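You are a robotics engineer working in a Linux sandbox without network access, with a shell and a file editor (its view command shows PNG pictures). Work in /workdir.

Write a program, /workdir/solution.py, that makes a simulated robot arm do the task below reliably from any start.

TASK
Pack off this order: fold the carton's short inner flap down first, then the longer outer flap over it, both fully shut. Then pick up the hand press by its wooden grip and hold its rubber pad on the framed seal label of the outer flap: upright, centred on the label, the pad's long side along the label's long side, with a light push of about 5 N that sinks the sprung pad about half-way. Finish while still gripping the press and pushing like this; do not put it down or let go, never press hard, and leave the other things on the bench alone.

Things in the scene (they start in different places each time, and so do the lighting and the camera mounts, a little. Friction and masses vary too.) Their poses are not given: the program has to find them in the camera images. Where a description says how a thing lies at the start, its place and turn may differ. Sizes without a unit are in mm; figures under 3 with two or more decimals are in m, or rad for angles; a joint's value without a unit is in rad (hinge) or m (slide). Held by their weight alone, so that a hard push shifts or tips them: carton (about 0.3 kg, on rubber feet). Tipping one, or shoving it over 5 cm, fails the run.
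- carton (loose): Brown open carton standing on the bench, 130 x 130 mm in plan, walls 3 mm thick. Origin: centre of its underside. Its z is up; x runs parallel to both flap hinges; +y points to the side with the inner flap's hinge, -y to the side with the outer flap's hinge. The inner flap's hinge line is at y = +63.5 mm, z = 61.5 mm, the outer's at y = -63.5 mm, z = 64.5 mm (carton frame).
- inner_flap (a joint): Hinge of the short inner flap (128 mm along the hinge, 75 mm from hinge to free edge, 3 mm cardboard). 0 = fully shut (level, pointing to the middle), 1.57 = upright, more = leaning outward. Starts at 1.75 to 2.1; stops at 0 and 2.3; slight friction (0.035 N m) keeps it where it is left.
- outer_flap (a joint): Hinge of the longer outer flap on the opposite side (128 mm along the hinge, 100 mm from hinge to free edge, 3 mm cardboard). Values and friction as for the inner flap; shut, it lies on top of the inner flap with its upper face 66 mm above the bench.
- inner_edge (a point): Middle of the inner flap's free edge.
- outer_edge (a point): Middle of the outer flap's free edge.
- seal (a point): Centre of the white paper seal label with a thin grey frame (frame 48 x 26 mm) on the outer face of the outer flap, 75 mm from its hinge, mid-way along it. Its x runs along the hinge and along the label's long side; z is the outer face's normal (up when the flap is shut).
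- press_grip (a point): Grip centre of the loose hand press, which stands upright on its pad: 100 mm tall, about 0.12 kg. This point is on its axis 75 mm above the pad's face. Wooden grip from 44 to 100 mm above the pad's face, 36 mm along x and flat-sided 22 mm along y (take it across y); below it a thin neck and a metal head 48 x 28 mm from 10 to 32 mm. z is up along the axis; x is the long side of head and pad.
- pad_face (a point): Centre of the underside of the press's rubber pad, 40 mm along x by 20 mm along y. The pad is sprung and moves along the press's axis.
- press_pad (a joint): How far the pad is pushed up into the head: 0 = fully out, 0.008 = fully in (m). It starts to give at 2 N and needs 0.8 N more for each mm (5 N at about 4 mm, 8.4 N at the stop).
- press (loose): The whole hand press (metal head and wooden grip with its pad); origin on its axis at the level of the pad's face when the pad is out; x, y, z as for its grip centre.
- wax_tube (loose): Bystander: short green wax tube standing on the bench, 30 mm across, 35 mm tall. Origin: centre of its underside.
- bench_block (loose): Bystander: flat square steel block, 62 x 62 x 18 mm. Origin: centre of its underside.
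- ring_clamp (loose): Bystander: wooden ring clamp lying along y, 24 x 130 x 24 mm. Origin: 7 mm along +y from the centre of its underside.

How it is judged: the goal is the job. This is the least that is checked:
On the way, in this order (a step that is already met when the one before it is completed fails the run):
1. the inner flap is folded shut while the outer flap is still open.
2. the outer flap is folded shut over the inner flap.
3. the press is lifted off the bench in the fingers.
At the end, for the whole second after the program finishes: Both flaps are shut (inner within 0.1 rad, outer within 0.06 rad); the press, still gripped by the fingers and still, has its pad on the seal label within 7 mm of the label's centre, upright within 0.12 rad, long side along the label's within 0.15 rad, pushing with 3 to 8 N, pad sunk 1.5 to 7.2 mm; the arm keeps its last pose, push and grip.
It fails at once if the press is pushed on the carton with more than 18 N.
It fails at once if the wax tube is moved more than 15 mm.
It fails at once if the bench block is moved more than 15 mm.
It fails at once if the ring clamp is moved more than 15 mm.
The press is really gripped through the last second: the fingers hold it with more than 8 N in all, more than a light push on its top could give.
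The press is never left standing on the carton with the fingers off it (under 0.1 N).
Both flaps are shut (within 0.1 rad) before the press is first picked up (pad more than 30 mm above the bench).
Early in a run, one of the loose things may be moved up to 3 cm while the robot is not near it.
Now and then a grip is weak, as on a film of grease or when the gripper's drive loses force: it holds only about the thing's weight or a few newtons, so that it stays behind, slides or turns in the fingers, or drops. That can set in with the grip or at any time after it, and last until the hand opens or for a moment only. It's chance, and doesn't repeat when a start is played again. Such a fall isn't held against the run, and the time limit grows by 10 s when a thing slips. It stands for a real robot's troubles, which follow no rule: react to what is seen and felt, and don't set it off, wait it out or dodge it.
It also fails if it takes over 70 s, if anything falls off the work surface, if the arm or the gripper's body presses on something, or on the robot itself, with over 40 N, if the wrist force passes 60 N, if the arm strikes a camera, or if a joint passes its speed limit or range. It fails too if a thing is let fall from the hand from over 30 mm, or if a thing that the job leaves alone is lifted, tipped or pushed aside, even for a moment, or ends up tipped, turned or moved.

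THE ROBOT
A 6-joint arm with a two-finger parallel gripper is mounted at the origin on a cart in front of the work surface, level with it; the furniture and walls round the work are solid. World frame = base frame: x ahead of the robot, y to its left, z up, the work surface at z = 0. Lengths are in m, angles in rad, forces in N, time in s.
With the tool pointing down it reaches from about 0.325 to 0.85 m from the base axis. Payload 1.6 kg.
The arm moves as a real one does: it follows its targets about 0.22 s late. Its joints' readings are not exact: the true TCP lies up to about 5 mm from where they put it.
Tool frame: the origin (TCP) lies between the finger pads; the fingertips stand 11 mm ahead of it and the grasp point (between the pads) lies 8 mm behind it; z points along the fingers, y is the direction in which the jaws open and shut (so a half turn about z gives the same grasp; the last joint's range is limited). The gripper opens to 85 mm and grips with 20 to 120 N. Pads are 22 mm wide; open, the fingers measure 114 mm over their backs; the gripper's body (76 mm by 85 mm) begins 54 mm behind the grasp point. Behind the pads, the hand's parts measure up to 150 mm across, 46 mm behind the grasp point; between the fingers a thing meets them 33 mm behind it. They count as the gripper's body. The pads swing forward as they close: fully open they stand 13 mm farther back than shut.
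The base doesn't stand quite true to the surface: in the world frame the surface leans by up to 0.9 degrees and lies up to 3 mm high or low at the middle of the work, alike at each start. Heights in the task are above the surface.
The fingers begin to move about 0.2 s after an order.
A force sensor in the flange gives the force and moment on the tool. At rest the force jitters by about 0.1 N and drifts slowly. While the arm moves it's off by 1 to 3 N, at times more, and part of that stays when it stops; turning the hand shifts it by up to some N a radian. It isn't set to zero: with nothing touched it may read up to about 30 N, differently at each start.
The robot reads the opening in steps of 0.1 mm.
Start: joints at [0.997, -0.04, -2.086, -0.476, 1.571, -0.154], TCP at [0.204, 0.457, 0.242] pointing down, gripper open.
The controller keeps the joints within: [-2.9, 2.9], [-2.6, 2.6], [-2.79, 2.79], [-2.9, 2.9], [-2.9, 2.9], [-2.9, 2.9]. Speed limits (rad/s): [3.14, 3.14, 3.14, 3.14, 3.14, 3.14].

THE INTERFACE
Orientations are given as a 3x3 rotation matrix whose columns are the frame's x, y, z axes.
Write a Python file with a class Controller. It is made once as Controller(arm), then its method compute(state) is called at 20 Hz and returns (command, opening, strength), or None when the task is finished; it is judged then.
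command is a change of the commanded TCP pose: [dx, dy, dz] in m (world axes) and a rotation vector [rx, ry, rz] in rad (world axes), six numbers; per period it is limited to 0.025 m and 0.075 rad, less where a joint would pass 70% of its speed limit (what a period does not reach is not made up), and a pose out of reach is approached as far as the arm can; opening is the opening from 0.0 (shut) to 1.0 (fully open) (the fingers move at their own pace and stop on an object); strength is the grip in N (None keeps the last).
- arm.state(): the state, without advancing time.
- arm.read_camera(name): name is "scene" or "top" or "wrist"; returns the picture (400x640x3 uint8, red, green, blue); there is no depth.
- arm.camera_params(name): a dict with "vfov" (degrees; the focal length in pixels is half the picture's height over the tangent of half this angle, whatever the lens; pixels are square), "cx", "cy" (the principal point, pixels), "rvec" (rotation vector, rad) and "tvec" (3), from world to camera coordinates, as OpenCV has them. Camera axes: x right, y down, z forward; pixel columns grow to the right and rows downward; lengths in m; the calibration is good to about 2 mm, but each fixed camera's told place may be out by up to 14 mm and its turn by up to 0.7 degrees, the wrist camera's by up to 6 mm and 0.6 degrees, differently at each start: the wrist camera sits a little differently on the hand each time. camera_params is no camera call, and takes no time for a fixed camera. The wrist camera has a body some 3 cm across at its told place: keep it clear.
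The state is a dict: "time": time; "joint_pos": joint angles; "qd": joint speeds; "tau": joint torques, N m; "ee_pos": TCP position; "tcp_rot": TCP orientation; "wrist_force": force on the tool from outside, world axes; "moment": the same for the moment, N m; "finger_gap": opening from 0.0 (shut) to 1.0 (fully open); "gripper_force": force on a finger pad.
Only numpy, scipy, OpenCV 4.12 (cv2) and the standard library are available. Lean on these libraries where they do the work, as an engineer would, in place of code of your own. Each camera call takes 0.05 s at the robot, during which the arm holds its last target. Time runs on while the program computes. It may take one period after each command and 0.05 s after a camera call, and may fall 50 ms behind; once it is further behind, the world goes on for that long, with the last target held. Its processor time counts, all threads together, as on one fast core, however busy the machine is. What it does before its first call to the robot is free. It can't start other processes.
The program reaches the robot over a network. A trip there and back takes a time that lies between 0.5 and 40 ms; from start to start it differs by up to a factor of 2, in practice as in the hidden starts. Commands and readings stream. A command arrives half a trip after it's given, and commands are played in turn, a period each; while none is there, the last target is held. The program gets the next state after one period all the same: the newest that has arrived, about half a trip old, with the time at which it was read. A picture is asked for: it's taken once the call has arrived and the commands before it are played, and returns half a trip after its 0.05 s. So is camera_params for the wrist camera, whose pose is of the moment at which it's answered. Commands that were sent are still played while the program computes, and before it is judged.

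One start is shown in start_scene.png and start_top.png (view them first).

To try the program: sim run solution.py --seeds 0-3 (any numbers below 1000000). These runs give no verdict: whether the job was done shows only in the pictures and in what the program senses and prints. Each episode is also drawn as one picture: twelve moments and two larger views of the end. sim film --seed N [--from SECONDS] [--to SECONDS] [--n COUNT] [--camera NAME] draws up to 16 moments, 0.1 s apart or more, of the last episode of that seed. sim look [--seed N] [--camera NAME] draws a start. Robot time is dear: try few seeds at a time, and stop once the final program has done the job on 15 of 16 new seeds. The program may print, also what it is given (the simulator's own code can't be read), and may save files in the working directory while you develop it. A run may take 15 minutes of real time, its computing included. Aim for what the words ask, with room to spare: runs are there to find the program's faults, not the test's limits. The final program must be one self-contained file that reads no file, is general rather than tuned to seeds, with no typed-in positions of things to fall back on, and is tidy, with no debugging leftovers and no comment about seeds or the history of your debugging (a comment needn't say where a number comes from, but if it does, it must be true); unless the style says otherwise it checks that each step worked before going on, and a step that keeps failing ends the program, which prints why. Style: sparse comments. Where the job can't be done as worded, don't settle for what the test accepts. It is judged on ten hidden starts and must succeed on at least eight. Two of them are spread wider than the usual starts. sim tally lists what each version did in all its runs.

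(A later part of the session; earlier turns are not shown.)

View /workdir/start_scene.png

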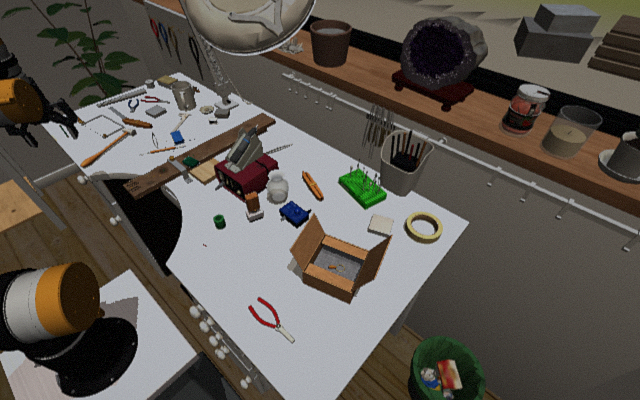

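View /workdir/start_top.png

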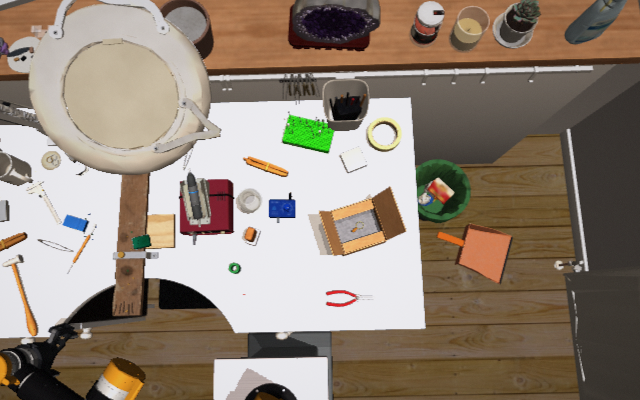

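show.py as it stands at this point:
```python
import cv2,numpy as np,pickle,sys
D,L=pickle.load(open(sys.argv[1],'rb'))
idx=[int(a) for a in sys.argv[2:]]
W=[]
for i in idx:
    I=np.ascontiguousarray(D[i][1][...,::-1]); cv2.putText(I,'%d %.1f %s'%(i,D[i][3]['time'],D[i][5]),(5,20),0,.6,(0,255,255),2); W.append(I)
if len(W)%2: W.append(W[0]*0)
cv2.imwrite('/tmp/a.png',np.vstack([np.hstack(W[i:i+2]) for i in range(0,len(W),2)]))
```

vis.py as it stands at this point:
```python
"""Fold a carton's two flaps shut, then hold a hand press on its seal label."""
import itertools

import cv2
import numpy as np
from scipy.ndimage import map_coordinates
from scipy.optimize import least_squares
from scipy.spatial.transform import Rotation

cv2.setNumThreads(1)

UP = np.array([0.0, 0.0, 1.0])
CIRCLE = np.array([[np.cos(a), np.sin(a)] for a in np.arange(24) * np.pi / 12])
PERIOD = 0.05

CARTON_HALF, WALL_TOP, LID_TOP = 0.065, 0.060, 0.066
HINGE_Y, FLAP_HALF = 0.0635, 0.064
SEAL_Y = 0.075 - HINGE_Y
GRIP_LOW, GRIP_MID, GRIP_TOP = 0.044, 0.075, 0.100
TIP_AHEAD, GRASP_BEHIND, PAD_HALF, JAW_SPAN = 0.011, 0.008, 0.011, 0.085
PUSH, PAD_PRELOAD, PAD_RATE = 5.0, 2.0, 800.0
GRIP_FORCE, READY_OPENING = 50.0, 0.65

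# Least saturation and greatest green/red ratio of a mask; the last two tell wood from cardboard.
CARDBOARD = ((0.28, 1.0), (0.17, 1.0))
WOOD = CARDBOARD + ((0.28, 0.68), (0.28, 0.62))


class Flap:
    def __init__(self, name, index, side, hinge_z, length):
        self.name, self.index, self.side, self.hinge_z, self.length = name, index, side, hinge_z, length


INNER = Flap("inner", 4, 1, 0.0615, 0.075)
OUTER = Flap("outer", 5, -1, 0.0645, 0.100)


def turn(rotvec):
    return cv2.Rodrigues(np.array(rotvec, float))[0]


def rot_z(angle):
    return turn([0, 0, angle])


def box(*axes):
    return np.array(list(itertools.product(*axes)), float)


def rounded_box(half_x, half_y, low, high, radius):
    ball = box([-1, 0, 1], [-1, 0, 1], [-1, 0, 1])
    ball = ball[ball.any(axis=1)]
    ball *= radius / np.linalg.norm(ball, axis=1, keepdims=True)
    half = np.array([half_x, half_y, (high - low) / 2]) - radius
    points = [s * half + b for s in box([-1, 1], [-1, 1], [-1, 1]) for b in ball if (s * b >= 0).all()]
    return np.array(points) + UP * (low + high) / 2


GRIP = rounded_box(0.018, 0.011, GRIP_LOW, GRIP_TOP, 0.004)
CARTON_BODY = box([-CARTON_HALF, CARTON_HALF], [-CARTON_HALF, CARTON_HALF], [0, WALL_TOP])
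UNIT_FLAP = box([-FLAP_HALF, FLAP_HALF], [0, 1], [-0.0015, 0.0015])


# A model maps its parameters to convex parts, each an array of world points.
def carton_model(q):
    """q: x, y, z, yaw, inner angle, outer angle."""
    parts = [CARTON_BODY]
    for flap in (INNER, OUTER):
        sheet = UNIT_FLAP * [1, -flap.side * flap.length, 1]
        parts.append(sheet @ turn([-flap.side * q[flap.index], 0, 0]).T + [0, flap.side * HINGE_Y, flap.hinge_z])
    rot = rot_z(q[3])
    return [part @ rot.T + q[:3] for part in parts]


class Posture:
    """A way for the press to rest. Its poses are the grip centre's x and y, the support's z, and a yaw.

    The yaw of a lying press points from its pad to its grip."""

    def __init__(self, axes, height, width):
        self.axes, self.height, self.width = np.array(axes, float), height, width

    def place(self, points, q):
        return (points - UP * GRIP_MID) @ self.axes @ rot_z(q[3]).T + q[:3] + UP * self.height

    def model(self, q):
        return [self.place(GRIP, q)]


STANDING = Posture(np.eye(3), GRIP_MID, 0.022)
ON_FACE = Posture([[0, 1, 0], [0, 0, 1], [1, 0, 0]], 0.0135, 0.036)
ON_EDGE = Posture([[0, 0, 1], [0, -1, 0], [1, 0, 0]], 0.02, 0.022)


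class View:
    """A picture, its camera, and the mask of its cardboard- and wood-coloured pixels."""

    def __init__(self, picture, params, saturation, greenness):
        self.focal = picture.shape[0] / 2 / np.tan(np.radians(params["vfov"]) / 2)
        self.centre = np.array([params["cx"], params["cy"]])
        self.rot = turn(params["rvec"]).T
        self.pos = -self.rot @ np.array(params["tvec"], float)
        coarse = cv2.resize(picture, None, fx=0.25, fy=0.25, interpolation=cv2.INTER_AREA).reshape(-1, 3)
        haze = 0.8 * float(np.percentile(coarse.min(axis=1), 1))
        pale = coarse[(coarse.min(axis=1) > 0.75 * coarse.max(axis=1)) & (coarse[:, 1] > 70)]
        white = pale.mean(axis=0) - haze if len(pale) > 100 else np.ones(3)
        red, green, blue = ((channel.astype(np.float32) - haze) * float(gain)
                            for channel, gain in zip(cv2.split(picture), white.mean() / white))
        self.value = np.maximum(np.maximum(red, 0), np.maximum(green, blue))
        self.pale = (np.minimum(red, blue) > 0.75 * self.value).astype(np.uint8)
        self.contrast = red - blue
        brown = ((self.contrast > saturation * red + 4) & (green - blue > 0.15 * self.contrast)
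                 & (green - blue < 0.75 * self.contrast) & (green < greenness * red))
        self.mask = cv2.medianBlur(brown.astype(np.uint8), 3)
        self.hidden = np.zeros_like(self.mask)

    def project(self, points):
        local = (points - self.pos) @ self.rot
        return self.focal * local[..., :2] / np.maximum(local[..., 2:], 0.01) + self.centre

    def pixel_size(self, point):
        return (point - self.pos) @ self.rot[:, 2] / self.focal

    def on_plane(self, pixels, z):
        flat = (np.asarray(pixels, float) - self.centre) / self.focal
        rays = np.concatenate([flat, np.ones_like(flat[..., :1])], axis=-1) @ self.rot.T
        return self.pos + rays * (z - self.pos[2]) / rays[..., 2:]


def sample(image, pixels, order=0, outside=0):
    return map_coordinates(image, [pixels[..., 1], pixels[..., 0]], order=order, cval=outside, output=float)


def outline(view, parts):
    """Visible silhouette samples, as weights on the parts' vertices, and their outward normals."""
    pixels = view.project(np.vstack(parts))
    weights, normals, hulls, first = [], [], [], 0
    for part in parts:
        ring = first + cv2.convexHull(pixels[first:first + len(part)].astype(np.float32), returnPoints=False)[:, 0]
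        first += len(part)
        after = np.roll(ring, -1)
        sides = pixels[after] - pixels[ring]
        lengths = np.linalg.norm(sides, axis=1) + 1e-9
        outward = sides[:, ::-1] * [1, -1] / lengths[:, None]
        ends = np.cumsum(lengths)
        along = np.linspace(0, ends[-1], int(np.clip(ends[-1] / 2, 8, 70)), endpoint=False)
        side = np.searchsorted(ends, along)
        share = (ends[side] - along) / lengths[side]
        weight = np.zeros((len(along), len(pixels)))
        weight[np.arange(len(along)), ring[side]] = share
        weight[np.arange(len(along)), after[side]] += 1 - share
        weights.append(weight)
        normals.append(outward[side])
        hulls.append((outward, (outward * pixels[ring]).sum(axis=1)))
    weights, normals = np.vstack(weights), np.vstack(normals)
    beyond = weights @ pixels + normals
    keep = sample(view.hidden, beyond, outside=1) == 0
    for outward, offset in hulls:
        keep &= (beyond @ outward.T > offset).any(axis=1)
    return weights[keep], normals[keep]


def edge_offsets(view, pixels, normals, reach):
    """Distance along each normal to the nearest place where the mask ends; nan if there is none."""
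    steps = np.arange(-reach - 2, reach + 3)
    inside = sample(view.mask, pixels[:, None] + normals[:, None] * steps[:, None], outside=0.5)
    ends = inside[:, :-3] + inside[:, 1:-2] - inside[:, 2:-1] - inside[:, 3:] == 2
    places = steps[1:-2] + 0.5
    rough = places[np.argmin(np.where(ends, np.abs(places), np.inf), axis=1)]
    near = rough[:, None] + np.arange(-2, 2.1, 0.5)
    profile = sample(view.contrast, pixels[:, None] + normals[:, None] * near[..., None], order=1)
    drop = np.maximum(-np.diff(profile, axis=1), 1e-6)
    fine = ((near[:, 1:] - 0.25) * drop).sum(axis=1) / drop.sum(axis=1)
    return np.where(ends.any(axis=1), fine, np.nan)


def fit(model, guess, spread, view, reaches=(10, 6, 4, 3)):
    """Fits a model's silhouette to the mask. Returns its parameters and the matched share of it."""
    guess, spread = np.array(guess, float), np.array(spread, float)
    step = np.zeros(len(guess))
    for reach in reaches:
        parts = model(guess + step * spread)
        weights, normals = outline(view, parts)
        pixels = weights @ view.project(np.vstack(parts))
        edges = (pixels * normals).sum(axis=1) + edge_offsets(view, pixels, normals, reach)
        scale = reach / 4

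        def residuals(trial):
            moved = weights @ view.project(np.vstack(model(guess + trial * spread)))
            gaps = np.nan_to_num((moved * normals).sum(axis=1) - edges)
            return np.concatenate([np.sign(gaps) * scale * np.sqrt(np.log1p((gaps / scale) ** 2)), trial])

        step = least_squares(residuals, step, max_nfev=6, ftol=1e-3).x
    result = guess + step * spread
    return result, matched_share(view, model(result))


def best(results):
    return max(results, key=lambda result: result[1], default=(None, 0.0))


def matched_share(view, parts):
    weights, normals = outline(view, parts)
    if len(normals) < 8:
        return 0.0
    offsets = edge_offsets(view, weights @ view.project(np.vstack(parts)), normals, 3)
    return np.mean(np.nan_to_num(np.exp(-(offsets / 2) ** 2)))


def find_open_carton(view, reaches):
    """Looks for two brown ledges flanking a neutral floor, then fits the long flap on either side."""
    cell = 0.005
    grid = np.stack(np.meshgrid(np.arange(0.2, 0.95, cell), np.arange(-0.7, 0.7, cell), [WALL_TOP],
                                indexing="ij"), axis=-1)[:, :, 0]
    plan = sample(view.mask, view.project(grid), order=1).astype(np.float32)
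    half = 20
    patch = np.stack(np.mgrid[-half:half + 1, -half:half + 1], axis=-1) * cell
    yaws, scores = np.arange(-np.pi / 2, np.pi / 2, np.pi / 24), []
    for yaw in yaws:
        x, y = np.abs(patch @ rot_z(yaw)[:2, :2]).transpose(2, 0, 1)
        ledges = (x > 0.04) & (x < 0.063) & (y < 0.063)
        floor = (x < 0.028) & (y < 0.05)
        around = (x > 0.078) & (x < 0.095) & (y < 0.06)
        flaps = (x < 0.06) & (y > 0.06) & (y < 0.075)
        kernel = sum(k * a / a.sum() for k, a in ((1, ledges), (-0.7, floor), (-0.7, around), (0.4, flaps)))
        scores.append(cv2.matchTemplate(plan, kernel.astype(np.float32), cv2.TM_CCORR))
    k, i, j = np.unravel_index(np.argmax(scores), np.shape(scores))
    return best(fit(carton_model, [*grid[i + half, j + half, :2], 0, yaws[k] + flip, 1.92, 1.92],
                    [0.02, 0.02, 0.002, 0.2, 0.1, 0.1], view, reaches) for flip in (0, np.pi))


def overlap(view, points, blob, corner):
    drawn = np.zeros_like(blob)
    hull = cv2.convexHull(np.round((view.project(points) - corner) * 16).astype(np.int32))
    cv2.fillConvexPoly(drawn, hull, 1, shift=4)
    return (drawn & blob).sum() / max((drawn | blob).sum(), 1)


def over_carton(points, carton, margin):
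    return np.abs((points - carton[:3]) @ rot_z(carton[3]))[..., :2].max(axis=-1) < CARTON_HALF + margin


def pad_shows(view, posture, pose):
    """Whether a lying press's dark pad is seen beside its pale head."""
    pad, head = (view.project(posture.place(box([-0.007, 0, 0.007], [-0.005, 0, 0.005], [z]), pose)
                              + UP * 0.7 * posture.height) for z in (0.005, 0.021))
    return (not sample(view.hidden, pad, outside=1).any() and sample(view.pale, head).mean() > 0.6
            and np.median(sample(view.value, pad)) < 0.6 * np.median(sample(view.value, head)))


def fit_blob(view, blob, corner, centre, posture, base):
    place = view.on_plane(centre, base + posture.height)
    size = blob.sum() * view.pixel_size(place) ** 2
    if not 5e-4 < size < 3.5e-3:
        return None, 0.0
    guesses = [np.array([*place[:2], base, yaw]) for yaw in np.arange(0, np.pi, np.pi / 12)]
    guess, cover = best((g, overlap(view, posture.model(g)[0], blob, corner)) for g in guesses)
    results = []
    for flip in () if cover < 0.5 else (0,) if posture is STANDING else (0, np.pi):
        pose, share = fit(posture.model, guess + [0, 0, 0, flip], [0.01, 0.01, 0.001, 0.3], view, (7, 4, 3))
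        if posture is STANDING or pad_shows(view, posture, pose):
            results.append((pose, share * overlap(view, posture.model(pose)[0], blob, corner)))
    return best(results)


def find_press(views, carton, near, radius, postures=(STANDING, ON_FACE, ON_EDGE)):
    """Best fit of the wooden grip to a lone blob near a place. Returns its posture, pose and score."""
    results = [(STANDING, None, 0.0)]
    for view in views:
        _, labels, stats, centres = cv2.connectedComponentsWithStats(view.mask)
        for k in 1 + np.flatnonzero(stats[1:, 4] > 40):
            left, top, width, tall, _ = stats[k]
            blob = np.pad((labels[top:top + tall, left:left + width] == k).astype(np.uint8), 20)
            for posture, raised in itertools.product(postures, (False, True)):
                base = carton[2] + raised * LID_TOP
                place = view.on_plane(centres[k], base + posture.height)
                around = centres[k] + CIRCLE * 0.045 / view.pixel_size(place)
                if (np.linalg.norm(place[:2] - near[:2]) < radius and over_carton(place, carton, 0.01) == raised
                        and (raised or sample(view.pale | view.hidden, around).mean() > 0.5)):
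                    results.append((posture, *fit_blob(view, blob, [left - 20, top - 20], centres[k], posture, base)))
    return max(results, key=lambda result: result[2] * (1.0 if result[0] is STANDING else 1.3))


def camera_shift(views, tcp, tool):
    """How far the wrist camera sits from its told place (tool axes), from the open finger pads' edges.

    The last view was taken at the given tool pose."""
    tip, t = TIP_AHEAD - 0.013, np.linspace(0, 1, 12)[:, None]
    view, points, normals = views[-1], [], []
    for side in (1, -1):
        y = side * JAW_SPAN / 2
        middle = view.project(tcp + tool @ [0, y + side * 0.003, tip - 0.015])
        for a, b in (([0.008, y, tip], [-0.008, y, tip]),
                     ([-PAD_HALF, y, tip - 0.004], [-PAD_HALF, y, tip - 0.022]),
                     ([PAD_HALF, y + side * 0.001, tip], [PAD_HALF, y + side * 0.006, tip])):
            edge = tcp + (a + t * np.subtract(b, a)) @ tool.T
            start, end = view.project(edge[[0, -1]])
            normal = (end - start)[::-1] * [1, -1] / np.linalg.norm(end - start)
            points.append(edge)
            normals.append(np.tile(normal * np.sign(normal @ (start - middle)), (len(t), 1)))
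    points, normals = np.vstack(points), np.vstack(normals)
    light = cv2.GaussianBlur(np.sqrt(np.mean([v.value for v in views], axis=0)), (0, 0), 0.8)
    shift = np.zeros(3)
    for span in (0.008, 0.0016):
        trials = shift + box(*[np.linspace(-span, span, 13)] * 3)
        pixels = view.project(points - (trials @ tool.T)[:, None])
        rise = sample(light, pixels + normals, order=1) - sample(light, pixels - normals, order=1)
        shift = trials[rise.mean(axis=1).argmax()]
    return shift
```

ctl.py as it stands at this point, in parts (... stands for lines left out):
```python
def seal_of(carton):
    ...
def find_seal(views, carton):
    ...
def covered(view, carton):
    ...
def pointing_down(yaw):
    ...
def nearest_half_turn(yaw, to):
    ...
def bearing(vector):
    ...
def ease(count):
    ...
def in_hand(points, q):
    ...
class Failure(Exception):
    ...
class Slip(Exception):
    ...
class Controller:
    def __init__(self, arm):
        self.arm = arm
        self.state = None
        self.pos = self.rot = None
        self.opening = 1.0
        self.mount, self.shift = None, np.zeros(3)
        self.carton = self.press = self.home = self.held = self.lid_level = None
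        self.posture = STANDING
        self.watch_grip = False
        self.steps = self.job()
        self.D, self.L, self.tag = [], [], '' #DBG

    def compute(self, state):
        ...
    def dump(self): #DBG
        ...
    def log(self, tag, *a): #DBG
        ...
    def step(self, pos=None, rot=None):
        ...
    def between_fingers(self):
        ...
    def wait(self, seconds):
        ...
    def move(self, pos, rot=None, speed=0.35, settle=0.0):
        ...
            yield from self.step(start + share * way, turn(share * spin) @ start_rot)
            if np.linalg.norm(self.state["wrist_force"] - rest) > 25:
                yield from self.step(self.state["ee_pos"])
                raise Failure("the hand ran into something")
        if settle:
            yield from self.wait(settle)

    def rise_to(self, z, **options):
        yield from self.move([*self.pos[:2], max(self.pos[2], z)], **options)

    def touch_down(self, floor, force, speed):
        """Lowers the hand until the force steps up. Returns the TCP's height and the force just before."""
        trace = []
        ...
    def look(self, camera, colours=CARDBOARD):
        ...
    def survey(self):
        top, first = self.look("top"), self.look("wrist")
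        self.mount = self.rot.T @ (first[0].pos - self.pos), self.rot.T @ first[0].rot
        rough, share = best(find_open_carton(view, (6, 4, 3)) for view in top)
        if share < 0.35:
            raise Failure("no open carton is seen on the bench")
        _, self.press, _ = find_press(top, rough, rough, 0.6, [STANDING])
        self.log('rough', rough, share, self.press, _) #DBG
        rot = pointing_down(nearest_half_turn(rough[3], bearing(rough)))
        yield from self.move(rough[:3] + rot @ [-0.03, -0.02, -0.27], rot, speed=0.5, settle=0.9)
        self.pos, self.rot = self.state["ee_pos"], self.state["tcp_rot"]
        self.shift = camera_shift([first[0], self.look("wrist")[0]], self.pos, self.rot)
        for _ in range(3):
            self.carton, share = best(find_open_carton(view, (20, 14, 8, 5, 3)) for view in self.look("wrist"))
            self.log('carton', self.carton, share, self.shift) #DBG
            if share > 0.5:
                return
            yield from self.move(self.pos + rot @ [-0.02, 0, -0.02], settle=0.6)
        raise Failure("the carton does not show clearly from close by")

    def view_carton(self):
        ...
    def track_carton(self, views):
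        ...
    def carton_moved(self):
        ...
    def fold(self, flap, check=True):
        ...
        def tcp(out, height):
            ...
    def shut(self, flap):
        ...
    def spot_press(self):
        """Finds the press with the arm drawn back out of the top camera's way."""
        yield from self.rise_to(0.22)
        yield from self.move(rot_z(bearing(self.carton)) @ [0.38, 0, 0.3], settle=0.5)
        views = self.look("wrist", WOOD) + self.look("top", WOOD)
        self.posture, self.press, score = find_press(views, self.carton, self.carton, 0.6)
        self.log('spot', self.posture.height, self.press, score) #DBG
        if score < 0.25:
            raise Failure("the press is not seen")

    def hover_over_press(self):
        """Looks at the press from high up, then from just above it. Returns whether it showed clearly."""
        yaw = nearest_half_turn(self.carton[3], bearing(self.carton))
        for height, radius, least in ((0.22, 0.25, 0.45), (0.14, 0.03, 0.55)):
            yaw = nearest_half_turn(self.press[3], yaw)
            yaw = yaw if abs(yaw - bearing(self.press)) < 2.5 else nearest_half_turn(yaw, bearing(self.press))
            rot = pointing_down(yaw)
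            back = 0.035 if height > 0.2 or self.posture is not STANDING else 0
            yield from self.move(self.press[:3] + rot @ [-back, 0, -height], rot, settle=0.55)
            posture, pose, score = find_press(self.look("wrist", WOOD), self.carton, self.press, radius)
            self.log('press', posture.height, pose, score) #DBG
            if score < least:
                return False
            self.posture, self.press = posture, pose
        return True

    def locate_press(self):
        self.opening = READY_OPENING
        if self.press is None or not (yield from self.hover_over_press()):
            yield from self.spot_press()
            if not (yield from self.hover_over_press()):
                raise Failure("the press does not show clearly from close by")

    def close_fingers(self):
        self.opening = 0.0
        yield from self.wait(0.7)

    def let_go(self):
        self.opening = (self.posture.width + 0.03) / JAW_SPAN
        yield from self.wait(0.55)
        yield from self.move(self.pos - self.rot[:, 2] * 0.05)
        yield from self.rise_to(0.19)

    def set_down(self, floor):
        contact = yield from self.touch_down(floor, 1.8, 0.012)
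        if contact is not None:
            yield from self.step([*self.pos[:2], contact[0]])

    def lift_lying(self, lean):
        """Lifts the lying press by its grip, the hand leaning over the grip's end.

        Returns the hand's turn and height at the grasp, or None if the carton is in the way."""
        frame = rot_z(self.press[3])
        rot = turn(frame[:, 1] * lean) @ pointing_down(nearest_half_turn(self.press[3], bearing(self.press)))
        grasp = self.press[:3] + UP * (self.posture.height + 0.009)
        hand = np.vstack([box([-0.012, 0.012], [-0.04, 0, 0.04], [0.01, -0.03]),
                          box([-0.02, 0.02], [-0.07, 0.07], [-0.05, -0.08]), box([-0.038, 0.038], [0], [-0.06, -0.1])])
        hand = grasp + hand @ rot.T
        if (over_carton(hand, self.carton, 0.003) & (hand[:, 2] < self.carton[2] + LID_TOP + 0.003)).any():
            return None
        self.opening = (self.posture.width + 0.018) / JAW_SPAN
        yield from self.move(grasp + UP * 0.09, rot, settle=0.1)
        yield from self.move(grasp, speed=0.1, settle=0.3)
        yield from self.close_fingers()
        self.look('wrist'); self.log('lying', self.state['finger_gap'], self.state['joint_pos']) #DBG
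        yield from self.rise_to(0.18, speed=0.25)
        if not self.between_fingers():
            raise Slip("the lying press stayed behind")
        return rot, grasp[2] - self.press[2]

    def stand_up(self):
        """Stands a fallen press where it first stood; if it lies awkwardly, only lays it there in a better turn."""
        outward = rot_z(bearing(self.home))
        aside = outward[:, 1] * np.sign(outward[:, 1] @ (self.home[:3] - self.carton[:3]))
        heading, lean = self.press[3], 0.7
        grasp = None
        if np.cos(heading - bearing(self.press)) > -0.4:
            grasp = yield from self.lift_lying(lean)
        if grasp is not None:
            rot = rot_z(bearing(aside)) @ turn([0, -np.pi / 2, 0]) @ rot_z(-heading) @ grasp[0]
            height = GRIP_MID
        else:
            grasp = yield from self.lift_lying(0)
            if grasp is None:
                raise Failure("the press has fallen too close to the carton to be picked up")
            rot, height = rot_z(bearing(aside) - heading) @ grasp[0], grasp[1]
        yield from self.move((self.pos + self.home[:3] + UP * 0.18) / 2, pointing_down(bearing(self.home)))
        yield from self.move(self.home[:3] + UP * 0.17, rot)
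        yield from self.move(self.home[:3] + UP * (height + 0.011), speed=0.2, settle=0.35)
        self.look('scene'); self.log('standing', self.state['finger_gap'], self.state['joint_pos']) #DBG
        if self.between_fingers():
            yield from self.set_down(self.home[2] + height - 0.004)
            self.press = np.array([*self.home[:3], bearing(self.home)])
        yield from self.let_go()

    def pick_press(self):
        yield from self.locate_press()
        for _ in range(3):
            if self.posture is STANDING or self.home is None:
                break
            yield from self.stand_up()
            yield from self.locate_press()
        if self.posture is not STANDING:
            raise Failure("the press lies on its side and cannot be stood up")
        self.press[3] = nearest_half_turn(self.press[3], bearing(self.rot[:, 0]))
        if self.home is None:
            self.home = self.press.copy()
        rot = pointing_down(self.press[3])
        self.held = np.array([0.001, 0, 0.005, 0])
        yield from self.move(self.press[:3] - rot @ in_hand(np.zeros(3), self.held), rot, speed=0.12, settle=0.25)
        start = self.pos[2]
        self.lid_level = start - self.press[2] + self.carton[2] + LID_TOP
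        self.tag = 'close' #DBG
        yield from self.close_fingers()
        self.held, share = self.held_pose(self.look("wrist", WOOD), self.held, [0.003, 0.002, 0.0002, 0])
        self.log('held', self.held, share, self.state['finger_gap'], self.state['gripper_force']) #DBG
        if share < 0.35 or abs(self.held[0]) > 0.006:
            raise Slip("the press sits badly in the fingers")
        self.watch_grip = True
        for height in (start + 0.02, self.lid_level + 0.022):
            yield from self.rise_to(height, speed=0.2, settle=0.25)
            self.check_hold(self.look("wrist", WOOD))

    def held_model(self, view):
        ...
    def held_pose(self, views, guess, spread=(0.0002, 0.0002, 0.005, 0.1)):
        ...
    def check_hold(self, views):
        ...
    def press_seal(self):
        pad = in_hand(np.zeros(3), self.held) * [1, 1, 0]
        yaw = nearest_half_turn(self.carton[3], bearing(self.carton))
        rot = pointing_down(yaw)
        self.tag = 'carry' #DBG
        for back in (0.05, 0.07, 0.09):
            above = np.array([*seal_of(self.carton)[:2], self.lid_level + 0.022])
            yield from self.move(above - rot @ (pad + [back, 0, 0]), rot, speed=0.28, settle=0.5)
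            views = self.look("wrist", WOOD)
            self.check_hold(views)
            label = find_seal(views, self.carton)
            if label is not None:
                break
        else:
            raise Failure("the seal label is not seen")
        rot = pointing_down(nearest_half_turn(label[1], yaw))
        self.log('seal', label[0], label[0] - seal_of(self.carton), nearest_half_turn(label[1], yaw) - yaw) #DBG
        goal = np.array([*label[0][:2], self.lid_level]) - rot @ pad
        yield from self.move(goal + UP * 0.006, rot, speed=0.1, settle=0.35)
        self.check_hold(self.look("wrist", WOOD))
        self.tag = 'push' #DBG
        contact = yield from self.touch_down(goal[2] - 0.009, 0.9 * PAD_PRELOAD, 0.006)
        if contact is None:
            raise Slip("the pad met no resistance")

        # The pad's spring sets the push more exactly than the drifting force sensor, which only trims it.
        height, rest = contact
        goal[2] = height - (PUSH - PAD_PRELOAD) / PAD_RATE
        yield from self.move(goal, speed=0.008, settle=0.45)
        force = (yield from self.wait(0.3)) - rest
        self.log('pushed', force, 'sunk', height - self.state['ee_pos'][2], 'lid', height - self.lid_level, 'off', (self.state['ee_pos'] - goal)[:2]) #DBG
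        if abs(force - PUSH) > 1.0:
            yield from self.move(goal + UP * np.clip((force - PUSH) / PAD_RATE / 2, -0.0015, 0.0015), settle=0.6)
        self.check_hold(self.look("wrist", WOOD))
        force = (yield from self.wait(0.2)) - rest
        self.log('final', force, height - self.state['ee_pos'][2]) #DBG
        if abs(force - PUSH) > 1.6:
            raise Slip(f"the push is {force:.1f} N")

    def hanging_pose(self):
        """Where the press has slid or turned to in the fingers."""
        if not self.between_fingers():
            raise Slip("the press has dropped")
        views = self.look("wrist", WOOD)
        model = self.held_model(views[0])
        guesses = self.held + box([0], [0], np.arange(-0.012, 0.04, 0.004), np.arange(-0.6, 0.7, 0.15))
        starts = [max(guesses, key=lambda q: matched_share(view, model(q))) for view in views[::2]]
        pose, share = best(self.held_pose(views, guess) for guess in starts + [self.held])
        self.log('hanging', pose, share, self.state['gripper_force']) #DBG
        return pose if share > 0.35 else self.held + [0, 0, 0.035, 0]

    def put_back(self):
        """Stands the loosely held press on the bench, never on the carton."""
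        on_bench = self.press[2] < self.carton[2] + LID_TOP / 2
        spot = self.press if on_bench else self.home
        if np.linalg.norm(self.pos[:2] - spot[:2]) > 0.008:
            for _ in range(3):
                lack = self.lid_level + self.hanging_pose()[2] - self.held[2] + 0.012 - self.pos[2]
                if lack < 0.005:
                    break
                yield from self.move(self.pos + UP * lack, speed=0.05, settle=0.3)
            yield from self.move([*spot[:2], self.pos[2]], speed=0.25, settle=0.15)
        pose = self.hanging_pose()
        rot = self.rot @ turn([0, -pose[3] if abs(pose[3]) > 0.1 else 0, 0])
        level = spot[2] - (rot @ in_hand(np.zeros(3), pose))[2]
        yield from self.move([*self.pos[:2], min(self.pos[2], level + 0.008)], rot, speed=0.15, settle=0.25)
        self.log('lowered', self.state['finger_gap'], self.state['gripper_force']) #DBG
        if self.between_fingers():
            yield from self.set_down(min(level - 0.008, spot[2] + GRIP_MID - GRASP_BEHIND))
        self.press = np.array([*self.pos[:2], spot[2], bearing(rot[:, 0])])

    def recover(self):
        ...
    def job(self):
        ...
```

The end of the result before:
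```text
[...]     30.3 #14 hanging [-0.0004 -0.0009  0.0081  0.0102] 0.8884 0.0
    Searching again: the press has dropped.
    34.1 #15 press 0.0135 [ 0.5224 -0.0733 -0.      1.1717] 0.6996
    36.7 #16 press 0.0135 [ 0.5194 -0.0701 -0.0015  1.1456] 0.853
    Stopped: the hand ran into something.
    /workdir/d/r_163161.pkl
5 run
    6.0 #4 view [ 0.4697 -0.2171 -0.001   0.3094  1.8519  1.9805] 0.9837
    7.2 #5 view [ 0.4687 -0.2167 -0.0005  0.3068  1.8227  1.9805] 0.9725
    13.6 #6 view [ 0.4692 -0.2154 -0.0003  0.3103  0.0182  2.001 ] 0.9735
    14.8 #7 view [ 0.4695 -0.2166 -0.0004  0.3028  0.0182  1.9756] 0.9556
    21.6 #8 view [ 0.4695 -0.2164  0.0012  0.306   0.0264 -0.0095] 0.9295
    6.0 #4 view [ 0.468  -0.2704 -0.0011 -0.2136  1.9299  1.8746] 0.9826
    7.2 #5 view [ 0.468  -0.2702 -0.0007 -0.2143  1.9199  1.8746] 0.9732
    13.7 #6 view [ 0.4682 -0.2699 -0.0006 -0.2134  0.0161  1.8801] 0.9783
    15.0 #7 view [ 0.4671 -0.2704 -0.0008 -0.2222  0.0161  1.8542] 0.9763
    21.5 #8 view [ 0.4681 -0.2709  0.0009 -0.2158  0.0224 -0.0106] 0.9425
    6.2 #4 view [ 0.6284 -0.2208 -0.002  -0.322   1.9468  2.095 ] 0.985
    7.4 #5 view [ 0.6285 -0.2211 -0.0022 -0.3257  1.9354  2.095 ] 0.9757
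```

```bash
cd /workdir; python3 show.py d/r_161164.pkl 15 16; cp /tmp/a.png /tmp/b.png; python3 show.py d/r_163161.pkl 15 16; python3 -c "
import cv2,numpy as np,pickle
cv2.imwrite('/tmp/a.png',np.vstack([cv2.imread('/tmp/b.png'),cv2.imread('/tmp/a.png')]))
np.set_printoptions(precision=3,suppress=True,linewidth=200)
D,L=pickle.load(open('d/r_163161.pkl','rb'))
for s,p,t in L[-8:]: print(s['time'],s['ee_pos'],p,s['wrist_force'],s['joint_pos'])
"; cp d/r_161164.pkl d/drop2_161164.pkl; cp d/r_163161.pkl d/drop2_163161.pkl; grep drawn o.txt; cp $(grep "seed 54 drawn" o.txt | awk '{print $NF}') /tmp/f.png
```

View /tmp/a.png

View /tmp/f.png

```text
38.8167 [ 0.52  -0.07   0.064] [ 0.519 -0.07   0.043] [-1.505 -9.642  4.36 ] [-0.04   0.506 -2.009 -0.637  0.931 -1.083]
38.8667 [ 0.52  -0.07   0.059] [ 0.519 -0.07   0.039] [ -1.476 -10.047   4.883] [-0.04   0.517 -2.011 -0.65   0.931 -1.083]
38.9167 [ 0.52  -0.07   0.055] [ 0.519 -0.07   0.035] [-1.405 -9.347  5.429] [-0.04   0.528 -2.012 -0.663  0.931 -1.083]
38.9667 [ 0.52 -0.07  0.05] [ 0.519 -0.07   0.032] [-1.66  -8.646  4.309] [-0.04   0.539 -2.014 -0.675  0.931 -1.083]
39.0167 [ 0.52  -0.07   0.046] [ 0.519 -0.07   0.029] [-2.231 -9.131  5.042] [-0.04   0.55  -2.015 -0.687  0.931 -1.083]
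39.0667 [ 0.52  -0.07   0.042] [ 0.519 -0.07   0.026] [-3.381 -6.736  9.819] [-0.04   0.56  -2.016 -0.698  0.931 -1.081]
39.1167 [ 0.521 -0.071  0.04 ] [ 0.519 -0.07   0.024] [-14.216  -0.787  30.009] [-0.039  0.568 -2.016 -0.71   0.925 -1.081]
39.1667 [ 0.522 -0.071  0.039] [ 0.521 -0.071  0.04 ] [-33.555   5.649  56.092] [-0.038  0.575 -2.016 -0.72   0.921 -1.08 ]
seed 50 drawn, picture: /workdir/pics/film_28_50.png
seed 51 drawn, picture: /workdir/pics/film_28_51.png
seed 52 drawn, picture: /workdir/pics/film_28_52.png
seed 53 drawn, picture: /workdir/pics/film_28_53.png
seed 54 drawn, picture: /workdir/pics/film_28_54.png
```

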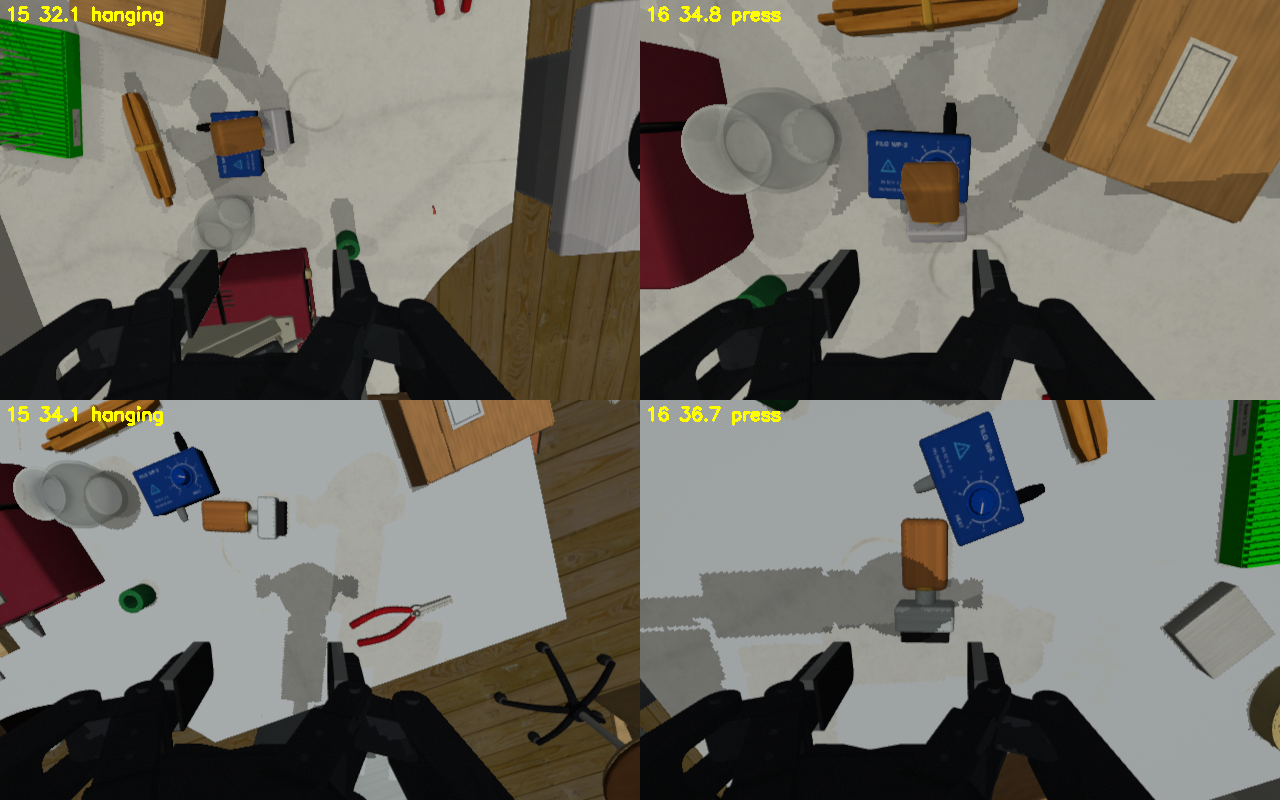

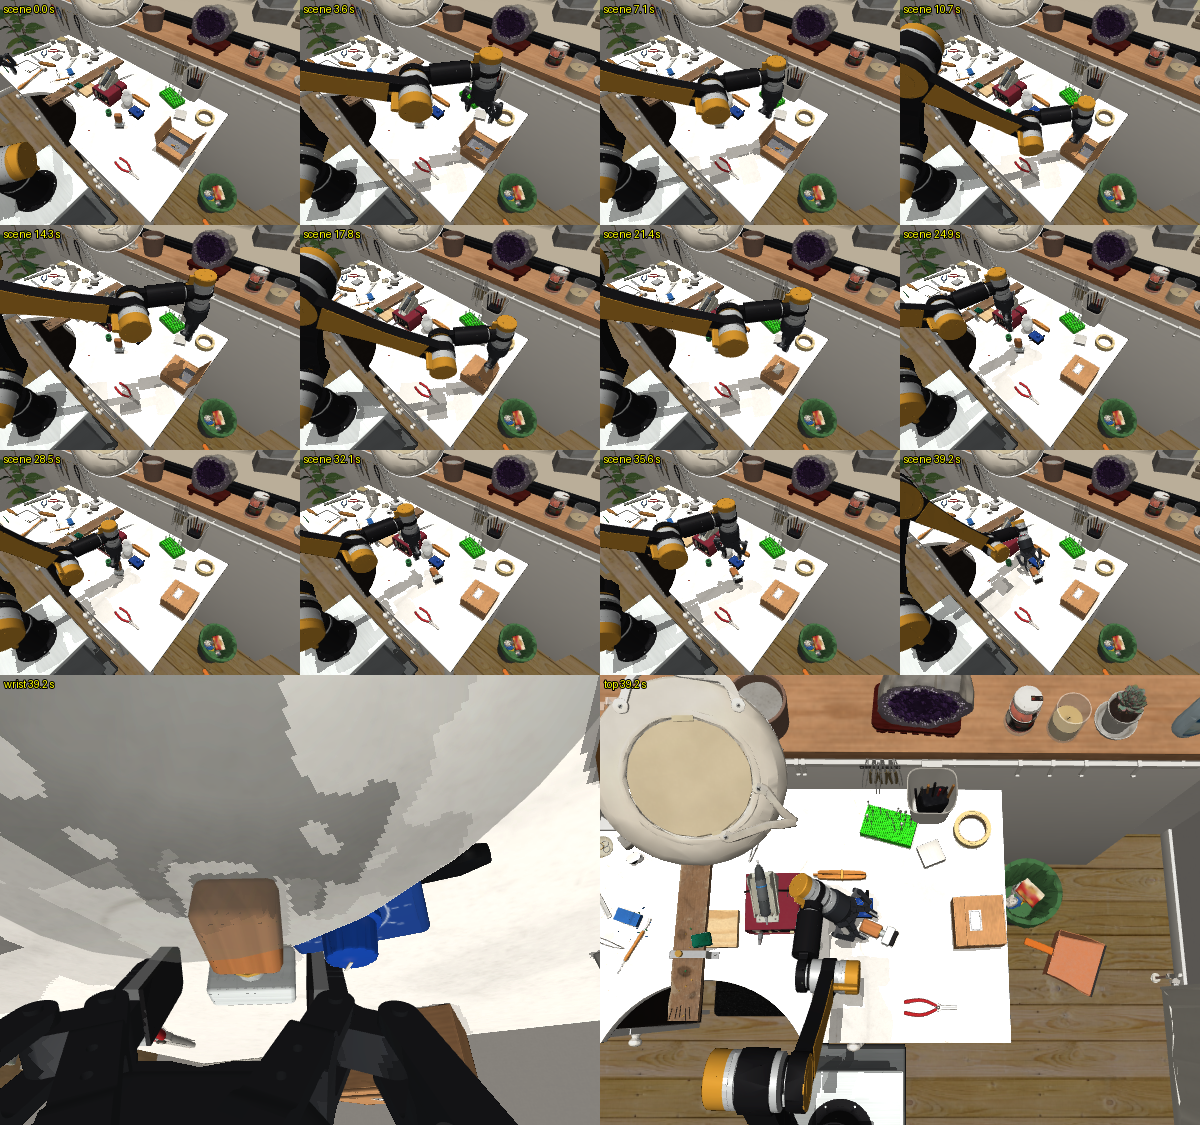

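```bash
cd /workdir; python3 - <<'E'
def rep(s,a,b):
    assert s.count(a)==1,(a,s.count(a)); return s.replace(a,b)
s=open('vis.py').read()
s=rep(s,'''    cell = 0.005
    grid = np.stack(np.meshgrid(np.arange(0.2, 0.95, cell), np.arange(-0.7, 0.7, cell), [WALL_TOP],
                                indexing="ij"), axis=-1)[:, :, 0]
''','''    cell = 0.005
    grid = np.stack(np.meshgrid(np.arange(0.2, 0.95, cell), np.arange(-0.7, 0.7, cell), [WALL_TOP],
                                indexing="ij"), axis=-1)[:, :, 0]
''')
s=rep(s,'''                if (np.linalg.norm(place[:2] - near[:2]) < radius and over_carton(place, carton, 0.01) == raised
''','''                if (np.linalg.norm(place[:2] - near[:2]) < radius and 0.31 < np.hypot(*place[:2]) < 0.85
                        and over_carton(place, carton, 0.01) == raised
''')
s=rep(s,'def camera_shift','''def clearance_map(view, press):
    """A function that gives points' distance from the nearest coloured or black thing other than the press."""
    free = view.pale & (view.value > 0.2 * np.percentile(view.value, 95))
    cv2.circle(free, view.project(press[:3] + UP * 0.06).astype(int).tolist(), int(0.06 / view.pixel_size(press[:3])), 1, -1)
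    distance = cv2.distanceTransform(cv2.medianBlur(free, 7), cv2.DIST_L2, 5) * view.pixel_size(press[:3])
    return lambda points: sample(distance, view.project(points + UP * 0.03))


def camera_shift''')
s=rep(s,'''    cv2.circle(free, view.project(press[:3] + UP * 0.06).astype(int).tolist(), int(0.06 / view.pixel_size(press[:3])), 1, -1)
    distance = cv2.distanceTransform(cv2.medianBlur(free, 7), cv2.DIST_L2, 5) * view.pixel_size(press[:3])
''','''    pixel = view.pixel_size(press[:3])
    cv2.circle(free, view.project(press[:3] + UP * GRIP_MID).astype(int).tolist(), int(0.05 / pixel), 1, -1)
    distance = cv2.distanceTransform(cv2.medianBlur(free, 7), cv2.DIST_L2, 5) * pixel
''')
open('vis.py','w').write(s)

s=open('ctl.py').read()
s=rep(s,"self.carton = self.press = self.home = self.held = self.lid_level = None\n        self.posture = STANDING",
 "self.carton = self.press = self.home = self.held = self.lid_level = None\n        self.overview = self.close_up = None\n        self.posture, self.just_placed = STANDING, False")
s=rep(s,'''        self.mount = self.rot.T''','''        self.overview = top[0]
        self.mount = self.rot.T''')
s=rep(s,"if score < 0.25:","if score < 0.35:")
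a=s.index("    def hover_over_press"); b=s.index("    def locate_press")
s=s[:a]+'''    def hover_over_press(self):
        """Looks at the press from high up, then from just above it. Returns whether it showed clearly."""
        stages = [(0.22, 0.25, 0.45)] * (not self.just_placed) + [(0.14, 0.04, 0.55)]
        self.just_placed = False
        yaw = nearest_half_turn(self.carton[3], bearing(self.carton))
        for height, radius, least in stages:
            yaw = nearest_half_turn(self.press[3], yaw)
            if self.posture is not STANDING or abs(yaw - bearing(self.press)) > 2.5:
                yaw = nearest_half_turn(yaw, bearing(self.press))
            rot = pointing_down(yaw)
            back = 0.035 if height > 0.2 or self.posture is not STANDING else 0
            yield from self.swing(self.press[:3] + rot @ [-back, 0, -height], rot, settle=0.55)
            views = self.look("wrist", WOOD)
            posture, pose, score = find_press(views, self.carton, self.press, radius)
            self.log('press', posture.height, pose, score) #DBG
            if score < least:
                return False
            self.posture, self.press, self.close_up = posture, pose, views[0]
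        return True

'''+s[b:]
s=rep(s,"    def rise_to(",'''    def swing(self, pos, rot, **options):
        """A move that turns the hand the way round that keeps the last joint in its range."""
        if abs(wrist_twist(pos, rot) - wrist_twist(self.pos, self.rot)) > 2.4:
            middle = (self.pos + pos) / 2
            yield from self.move(middle, pointing_down(bearing(middle)))
        yield from self.move(pos, rot, **options)

    def rise_to(''')
s=rep(s,"def ease(",'''def wrist_twist(pos, rot):
    """The hand's turn about its own axis, away from facing outward from the base."""
    local = pointing_down(bearing(pos)).T @ rot
    return np.arctan2(local[1, 0] - local[0, 1], local[0, 0] + local[1, 1])


def ease(''')
a=s.index("    def let_go"); b=s.index("    def set_down")
s=s[:a]+'''    def let_go(self):
        self.opening = (self.posture.width + 0.03) / JAW_SPAN
        yield from self.wait(0.5)
        yield from self.move(self.pos - self.rot[:, 2] * 0.05 + UP * 0.03)
        yield from self.rise_to(0.15)

'''+s[b:]
s=rep(s,'''        yield from self.move([*self.pos[:2], max(self.pos[2], z)], **options)''','''        yield from self.move([*self.pos[:2], max(self.pos[2], z)], **options)''')
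a=s.index("    def lift_lying"); b=s.index("    def pick_press")
s=s[:a]+'''    def lying_grasp(self, lean):
        """A grasp of the lying press with the hand leaning over the grip's end, or None if it is obstructed."""
        frame = rot_z(self.press[3])
        rot = turn(frame[:, 1] * lean) @ pointing_down(nearest_half_turn(self.press[3], bearing(self.press)))
        reach = self.posture.width / 2 + 0.017
        hand = np.vstack([box([-0.012, 0.012], [-reach, 0, reach], [0.01, -0.03]),
                          box([-0.02, 0.02], [-0.065, 0.065], [-0.05, -0.08]),
                          box([-0.038, 0.038], [0], [-0.06, -0.1])])
        for along in (0, -0.012, 0.012, -0.02):
            grasp = self.press[:3] + frame @ [along, 0, self.posture.height + 0.009]
            points = grasp + hand @ rot.T
            hits = over_carton(points, self.carton, 0.003) & (points[:, 2] < self.carton[2] + LID_TOP + 0.003)
            tips = self.close_up.project(grasp + box([-0.012, 0, 0.012], [-reach, reach], [-0.01, 0.01]) @ frame.T)
            if not hits.any() and sample(self.close_up.pale | self.close_up.hidden, tips).all():
                return grasp, rot
        return None

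    def stand_up(self):
        """Stands a fallen press up in a clear place; without room to lean the hand, only lays it there."""
        clearance = clearance_map(self.overview, self.home)

        def room(spot, heading, start):
            return clearance(spot + np.linspace(start, 0.15, 10)[:, None] * rot_z(heading)[:, 0]).min()

        heading = self.press[3]
        roomy = room(self.press[:3], heading, 0.03) > 0.045 and np.cos(heading - bearing(self.press)) > -0.4
        leaning = self.lying_grasp(0.7) if roomy else None
        grasp = leaning or self.lying_grasp(0)
        if grasp is None:
            raise Failure("the press has fallen where the fingers have no room")
        pos, rot = grasp
        arc = bearing(self.home) + np.linspace(-0.5, 0.5, 26)
        places = [(rot_z(a) @ [r, 0, self.home[2]], a + side)
                  for a, r, side in box(arc, np.arange(0.42, 0.56, 0.015), [-np.pi / 2, np.pi / 2])]
        spot, aside = max(places, key=lambda place: room(*place, 0 if leaning else -0.04))
        self.log('plan', leaning is not None, room(self.press[:3], heading, 0.03), spot, aside, room(spot, aside, 0)) #DBG

        self.opening = (self.posture.width + 0.018) / JAW_SPAN
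        yield from self.swing(pos + UP * 0.08, rot)
        yield from self.move(pos, speed=0.1, settle=0.2)
        yield from self.close_fingers()
        self.look('wrist'); self.log('lying', self.state['finger_gap'], self.state['joint_pos']) #DBG
        yield from self.rise_to(0.16)
        if not self.between_fingers():
            raise Slip("the lying press stayed behind")

        change = rot_z(aside) @ turn([0, -np.pi / 2 if leaning else 0, 0]) @ rot_z(-heading)
        offset = change @ (pos - self.press[:3] - UP * self.posture.height)
        goal = spot + offset + UP * (GRIP_MID if leaning else self.posture.height)
        yield from self.swing(np.array([*goal[:2], 0.16]), change @ rot)
        yield from self.move(goal + UP * 0.007, speed=0.25, settle=0.35)
        self.look('scene'); self.log('standing', self.state['finger_gap'], self.state['joint_pos']) #DBG
        if not self.between_fingers():
            raise Slip("the lying press has dropped")
        yield from self.set_down(goal[2] - 0.004 if leaning else goal[2] + 0.003)
        yield from self.let_go()
        if leaning:
            aside = bearing(change @ rot_z(heading) @ self.posture.axes[0])
            self.posture = STANDING
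        self.press, self.just_placed = np.array([*spot, aside]), True

'''+s[b:]
s=rep(s,"        self.press = np.array([*self.pos[:2], spot[2], bearing(rot[:, 0])])\n","        self.press, self.just_placed = np.array([*self.pos[:2], spot[2], bearing(rot[:, 0])]), True\n")
s=rep(s,'''        if self.between_fingers():
            yield from self.set_down(min(level''','''        if not self.between_fingers():
            raise Slip("the press has dropped")
        yield from self.set_down(min(level''')
s=rep(s,"goal + UP * 0.006, rot","goal + UP * 0.007, rot")
open('ctl.py','w').write(s)
E
cat vis.py ctl.py > dev.py; echo 147704:0.8 163161:0.8 163254:0.45 158462:0.6 > modes.txt
cat dev.py inj.py > devi.py; sim run devi.py --seeds 50,51,53,54 > o.txt;  grep -vE "rough|view|touched| hold " o.txt
```

```text
seed 50: ran (71.71 s, 1.75 s of it while the program computed)
  peaks (forces smoothed over 0.04 s; joint_speed as a share of its limit): {'wrist_N': 24.75, 'joint_speed': 0.54}
  printed:
    MODE 0.6
    3.3 #3 carton [ 0.468  -0.2186 -0.0011  0.3098  1.8441  1.98  ] 0.96 [-0.0011 -0.0027  0.0021]
    25.1 #9 press 0.075 [ 0.4058 -0.0371 -0.0004  1.2928] 0.7764
    26.5 #10 press 0.075 [ 0.4056 -0.038  -0.001   1.3081] 0.8748
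    28.6 #11 held [ 0.0003 -0.0008  0.005   0.    ] 0.8954 0.252 50.6611
    Gripping again: the grip gave way.
    28.9 #11 SLIP 0.2556 20.6122 [ 0.4045 -0.0391  0.0718]
    28.9 #12 hanging [ 0.0002 -0.0007  0.0048  0.0036] 0.8964 20.6122
    29.5 #12 lowered 0.2508 53.7591
    32.1 #13 press 0.075 [ 0.4053 -0.0395 -0.001   1.2789] 0.8652
    34.2 #14 held [ 0.0004 -0.0007  0.005   0.    ] 0.8971 0.2508 50.7811
    Gripping again: the grip gave way.
    36.6 #16 SLIP 0.307 0.0 [ 0.4124 -0.1253  0.1617]
    Searching again: the press has dropped.
    38.8 #17 press 0.0135 [ 0.3417 -0.0595  0.0002  2.3286] 0.7144
    41.1 #18 press 0.0135 [ 0.3432 -0.0585 -0.0008  2.3134] 0.8889
    41.1 #18 plan False 0.0418 [ 0.4122 -0.0807 -0.001 ] 1.3775 0.0365
    44.0 #19 lying 0.4073 [-0.3912  0.4414 -2.76   -1.6325  1.5699  0.4378]
    47.0 #20 standing 0.3977 [-0.3753  0.4144 -2.5434 -1.3924  1.5705  1.3836]
    50.0 #21 press 0.0135 [ 0.4126 -0.0913 -0.0011  1.3765] 0.8957
    50.0 #21 plan True 0.0453 [ 0.4086 -0.0971 -0.001 ] 1.3375 0.0548
    53.1 #22 lying 0.4085 [-0.0788  0.6073 -2.4694 -1.4102  0.8754  1.7217]
    56.6 #23 standing 0.4085 [-0.789   0.1959 -2.3122 -0.3787  2.2773  0.8045]
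    60.9 #24 press 0.075 [ 0.406  -0.1027 -0.001   2.9014] 0.892
    63.0 #25 held [ 0.0002 -0.0004  0.005   0.    ] 0.9407 0.2508 50.725
    65.8 #28 seal [ 0.4649 -0.2102  0.0672] [-0.0011 -0.0047  0.    ] 0.0157
    /workdir/d/r_158462.pkl
    70.1 #29 pushed 4.8999 sunk 0.0036 lid -0.0022 off [ 0.0001 -0.0002]
    70.4 #30 final 4.8318 0.0036
    Done: both flaps are shut and the press is held on the seal.
    /workdir/d/r_158462.pkl
seed 51: ran (39.06 s, 1.43 s of it while the program computed)
  peaks (forces smoothed over 0.04 s; joint_speed as a share of its limit): {'wrist_N': 9.1, 'joint_speed': 0.49}
  printed:
    MODE 0.45
    3.3 #3 carton [ 0.4692 -0.2678 -0.0011 -0.214   1.9231  1.8813] 0.9443 [ 0.      0.0016 -0.0029]
    23.2 #9 press 0.075 [ 0.4726 -0.0462 -0.0005  2.0059] 0.8526
    24.7 #10 press 0.075 [ 0.4716 -0.0459 -0.0012  1.9883] 0.8927
    26.8 #11 held [-0.0002 -0.0004  0.0051  0.    ] 0.8149 0.2508 50.8519
    Gripping again: the grip gave way.
    29.0 #13 SLIP 0.307 0.0 [ 0.4601 -0.1005  0.1624]
    Searching again: the press has dropped.
    31.3 #14 press 0.0135 [ 0.5417 -0.0724  0.0018  0.4684] 0.8953
    33.3 #15 press 0.075 [ 0.5443 -0.074   0.0019  0.5069] 0.3834
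    35.6 #17 spot 0.0135 [ 0.5331 -0.0638  0.0009  0.4327] 0.8292
    37.5 #18 press 0.075 [ 0.5369 -0.0765  0.001   0.7781] 0.2399
    Stopped: the press does not show clearly from close by.
    /workdir/d/r_163254.pkl
seed 53: ran (64.74 s, 1.17 s of it while the program computed)
  peaks (forces smoothed over 0.04 s; joint_speed as a share of its limit): {'wrist_N': 9.82, 'joint_speed': 0.48}
  printed:
    MODE 0.8
    3.6 #3 carton [ 0.4248 -0.322  -0.0015  0.283   1.7993  1.9779] 0.7171 [-0.0013  0.0013  0.0016]
    23.8 #9 press 0.075 [ 0.464   0.0512 -0.0023  0.3356] 0.7615
    25.2 #10 press 0.075 [ 0.4633  0.0509 -0.0031  0.3532] 0.8806
    27.3 #11 held [ 0.     -0.0001  0.0051  0.    ] 0.8351 0.2508 50.6815
    Gripping again: the grip gave way.
    29.8 #13 SLIP 0.307 0.0 [ 0.4388 -0.0554  0.1598]
    Searching again: the press has dropped.
    32.0 #14 press 0.0135 [ 0.3653 -0.0025 -0.0016  2.376 ] 0.7352
    34.0 #15 press 0.0135 [ 0.3649 -0.0021 -0.0032  2.3646] 0.8633
    34.0 #15 plan False 0.0065 [ 0.4142 -0.1329 -0.0031] 1.2603 0.0895
    36.9 #16 lying 0.4085 [-0.2173  0.4535 -2.7095 -1.594   1.5706  0.5599]
    40.2 #17 standing 0.4085 [-0.4889  0.4393 -2.4992 -1.3683  1.5721  1.3938]
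    43.1 #18 press 0.0135 [ 0.4146 -0.1327 -0.0032  1.2663] 0.8421
    43.1 #18 plan True 0.0895 [ 0.3884 -0.1599 -0.0031] 1.1803 0.0984
    46.2 #19 lying 0.4097 [-0.1755  0.6119 -2.425  -1.3592  0.8766  1.7383]
    49.8 #20 standing 0.4097 [-0.9461  0.2018 -2.314  -0.3864  2.2774  0.8047]
    54.0 #21 press 0.075 [ 0.3849 -0.1676 -0.0025  2.7418] 0.8957
    56.1 #22 held [0.0002 0.0001 0.0051 0.    ] 0.8362 0.2508 50.7072
    59.0 #25 seal [ 0.4208 -0.31    0.0653] [-0.0004  0.0002  0.    ] -0.0005
    63.1 #26 pushed 4.4365 sunk 0.0036 lid -0.0015 off [ 0.0001 -0.0001]
    63.4 #27 final 4.411 0.0037
    Done: both flaps are shut and the press is held on the seal.
    /workdir/d/r_147704.pkl
seed 54: stopped at 70.00 s: out of time (70.0 s, 1.91 s of it while the program computed)
  peaks (forces smoothed over 0.04 s; joint_speed as a share of its limit): {'wrist_N': 7.05, 'joint_speed': 0.56}
  printed:
    MODE 0.8
    3.7 #3 carton [ 0.5347 -0.3564 -0.0007  0.0502  1.7705  1.881 ] 0.701 [ 0.0016  0.0029 -0.0024]
    24.5 #9 press 0.075 [ 0.4563 -0.0315 -0.0006  2.2018] 0.8426
    26.0 #10 press 0.075 [ 0.4553 -0.0312 -0.001   2.1925] 0.9023
    28.2 #11 held [-0.0004 -0.0007  0.005   0.    ] 0.8415 0.2508 50.8151
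    Gripping again: the grip gave way.
    30.7 #13 SLIP 0.2926 0.0 [ 0.4667 -0.1491  0.1624]
    30.7 #14 hanging [-0.0004 -0.0009  0.008   0.0109] 0.882 0.0
    Searching again: the press has dropped.
    34.6 #15 press 0.0135 [ 0.5227 -0.0825  0.      1.2223] 0.7007
    37.2 #16 press 0.0135 [ 0.5195 -0.0792 -0.0014  1.2176] 0.8557
    37.2 #16 plan False 0.0161 [ 0.3975 -0.1355 -0.001 ] -1.8993 0.1252
    40.0 #17 lying 0.4073 [-0.2986  0.564  -2.2198 -1.2145  1.5696 -1.5147]
    45.5 #18 standing 0.4073 [-0.5138  0.4141 -2.5452 -1.3892  1.5692  1.3886]
    48.4 #19 press 0.0135 [ 0.3978 -0.1368 -0.0011  4.4042] 0.9077
    48.4 #19 plan True 0.1257 [ 0.3539 -0.2261 -0.001 ] 1.0023 0.1269
    51.6 #20 lying 0.4085 [-0.8145  0.3838 -2.4233 -0.8496  2.1704  0.9445]
    57.0 #21 standing 0.4085 [-1.124   0.1953 -2.3122 -0.3779  2.2778 -2.3381]
    61.1 #22 press 0.075 [ 0.3539 -0.2315 -0.0005  2.5651] 0.9043
    63.1 #23 held [-0.0003 -0.0006  0.005   0.    ] 0.8377 0.2508 50.9291
    66.2 #26 seal [ 0.5339 -0.3455  0.0669] [0.0016 0.0036 0.    ] 0.0001
    /workdir/d/r_163161.pkl
seed 50 drawn, picture: /workdir/pics/film_32_50.png
seed 51 drawn, picture: /workdir/pics/film_32_51.png
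seed 53 drawn, picture: /workdir/pics/film_32_53.png
seed 54 drawn, picture: /workdir/pics/film_32_54.png
4 run
```

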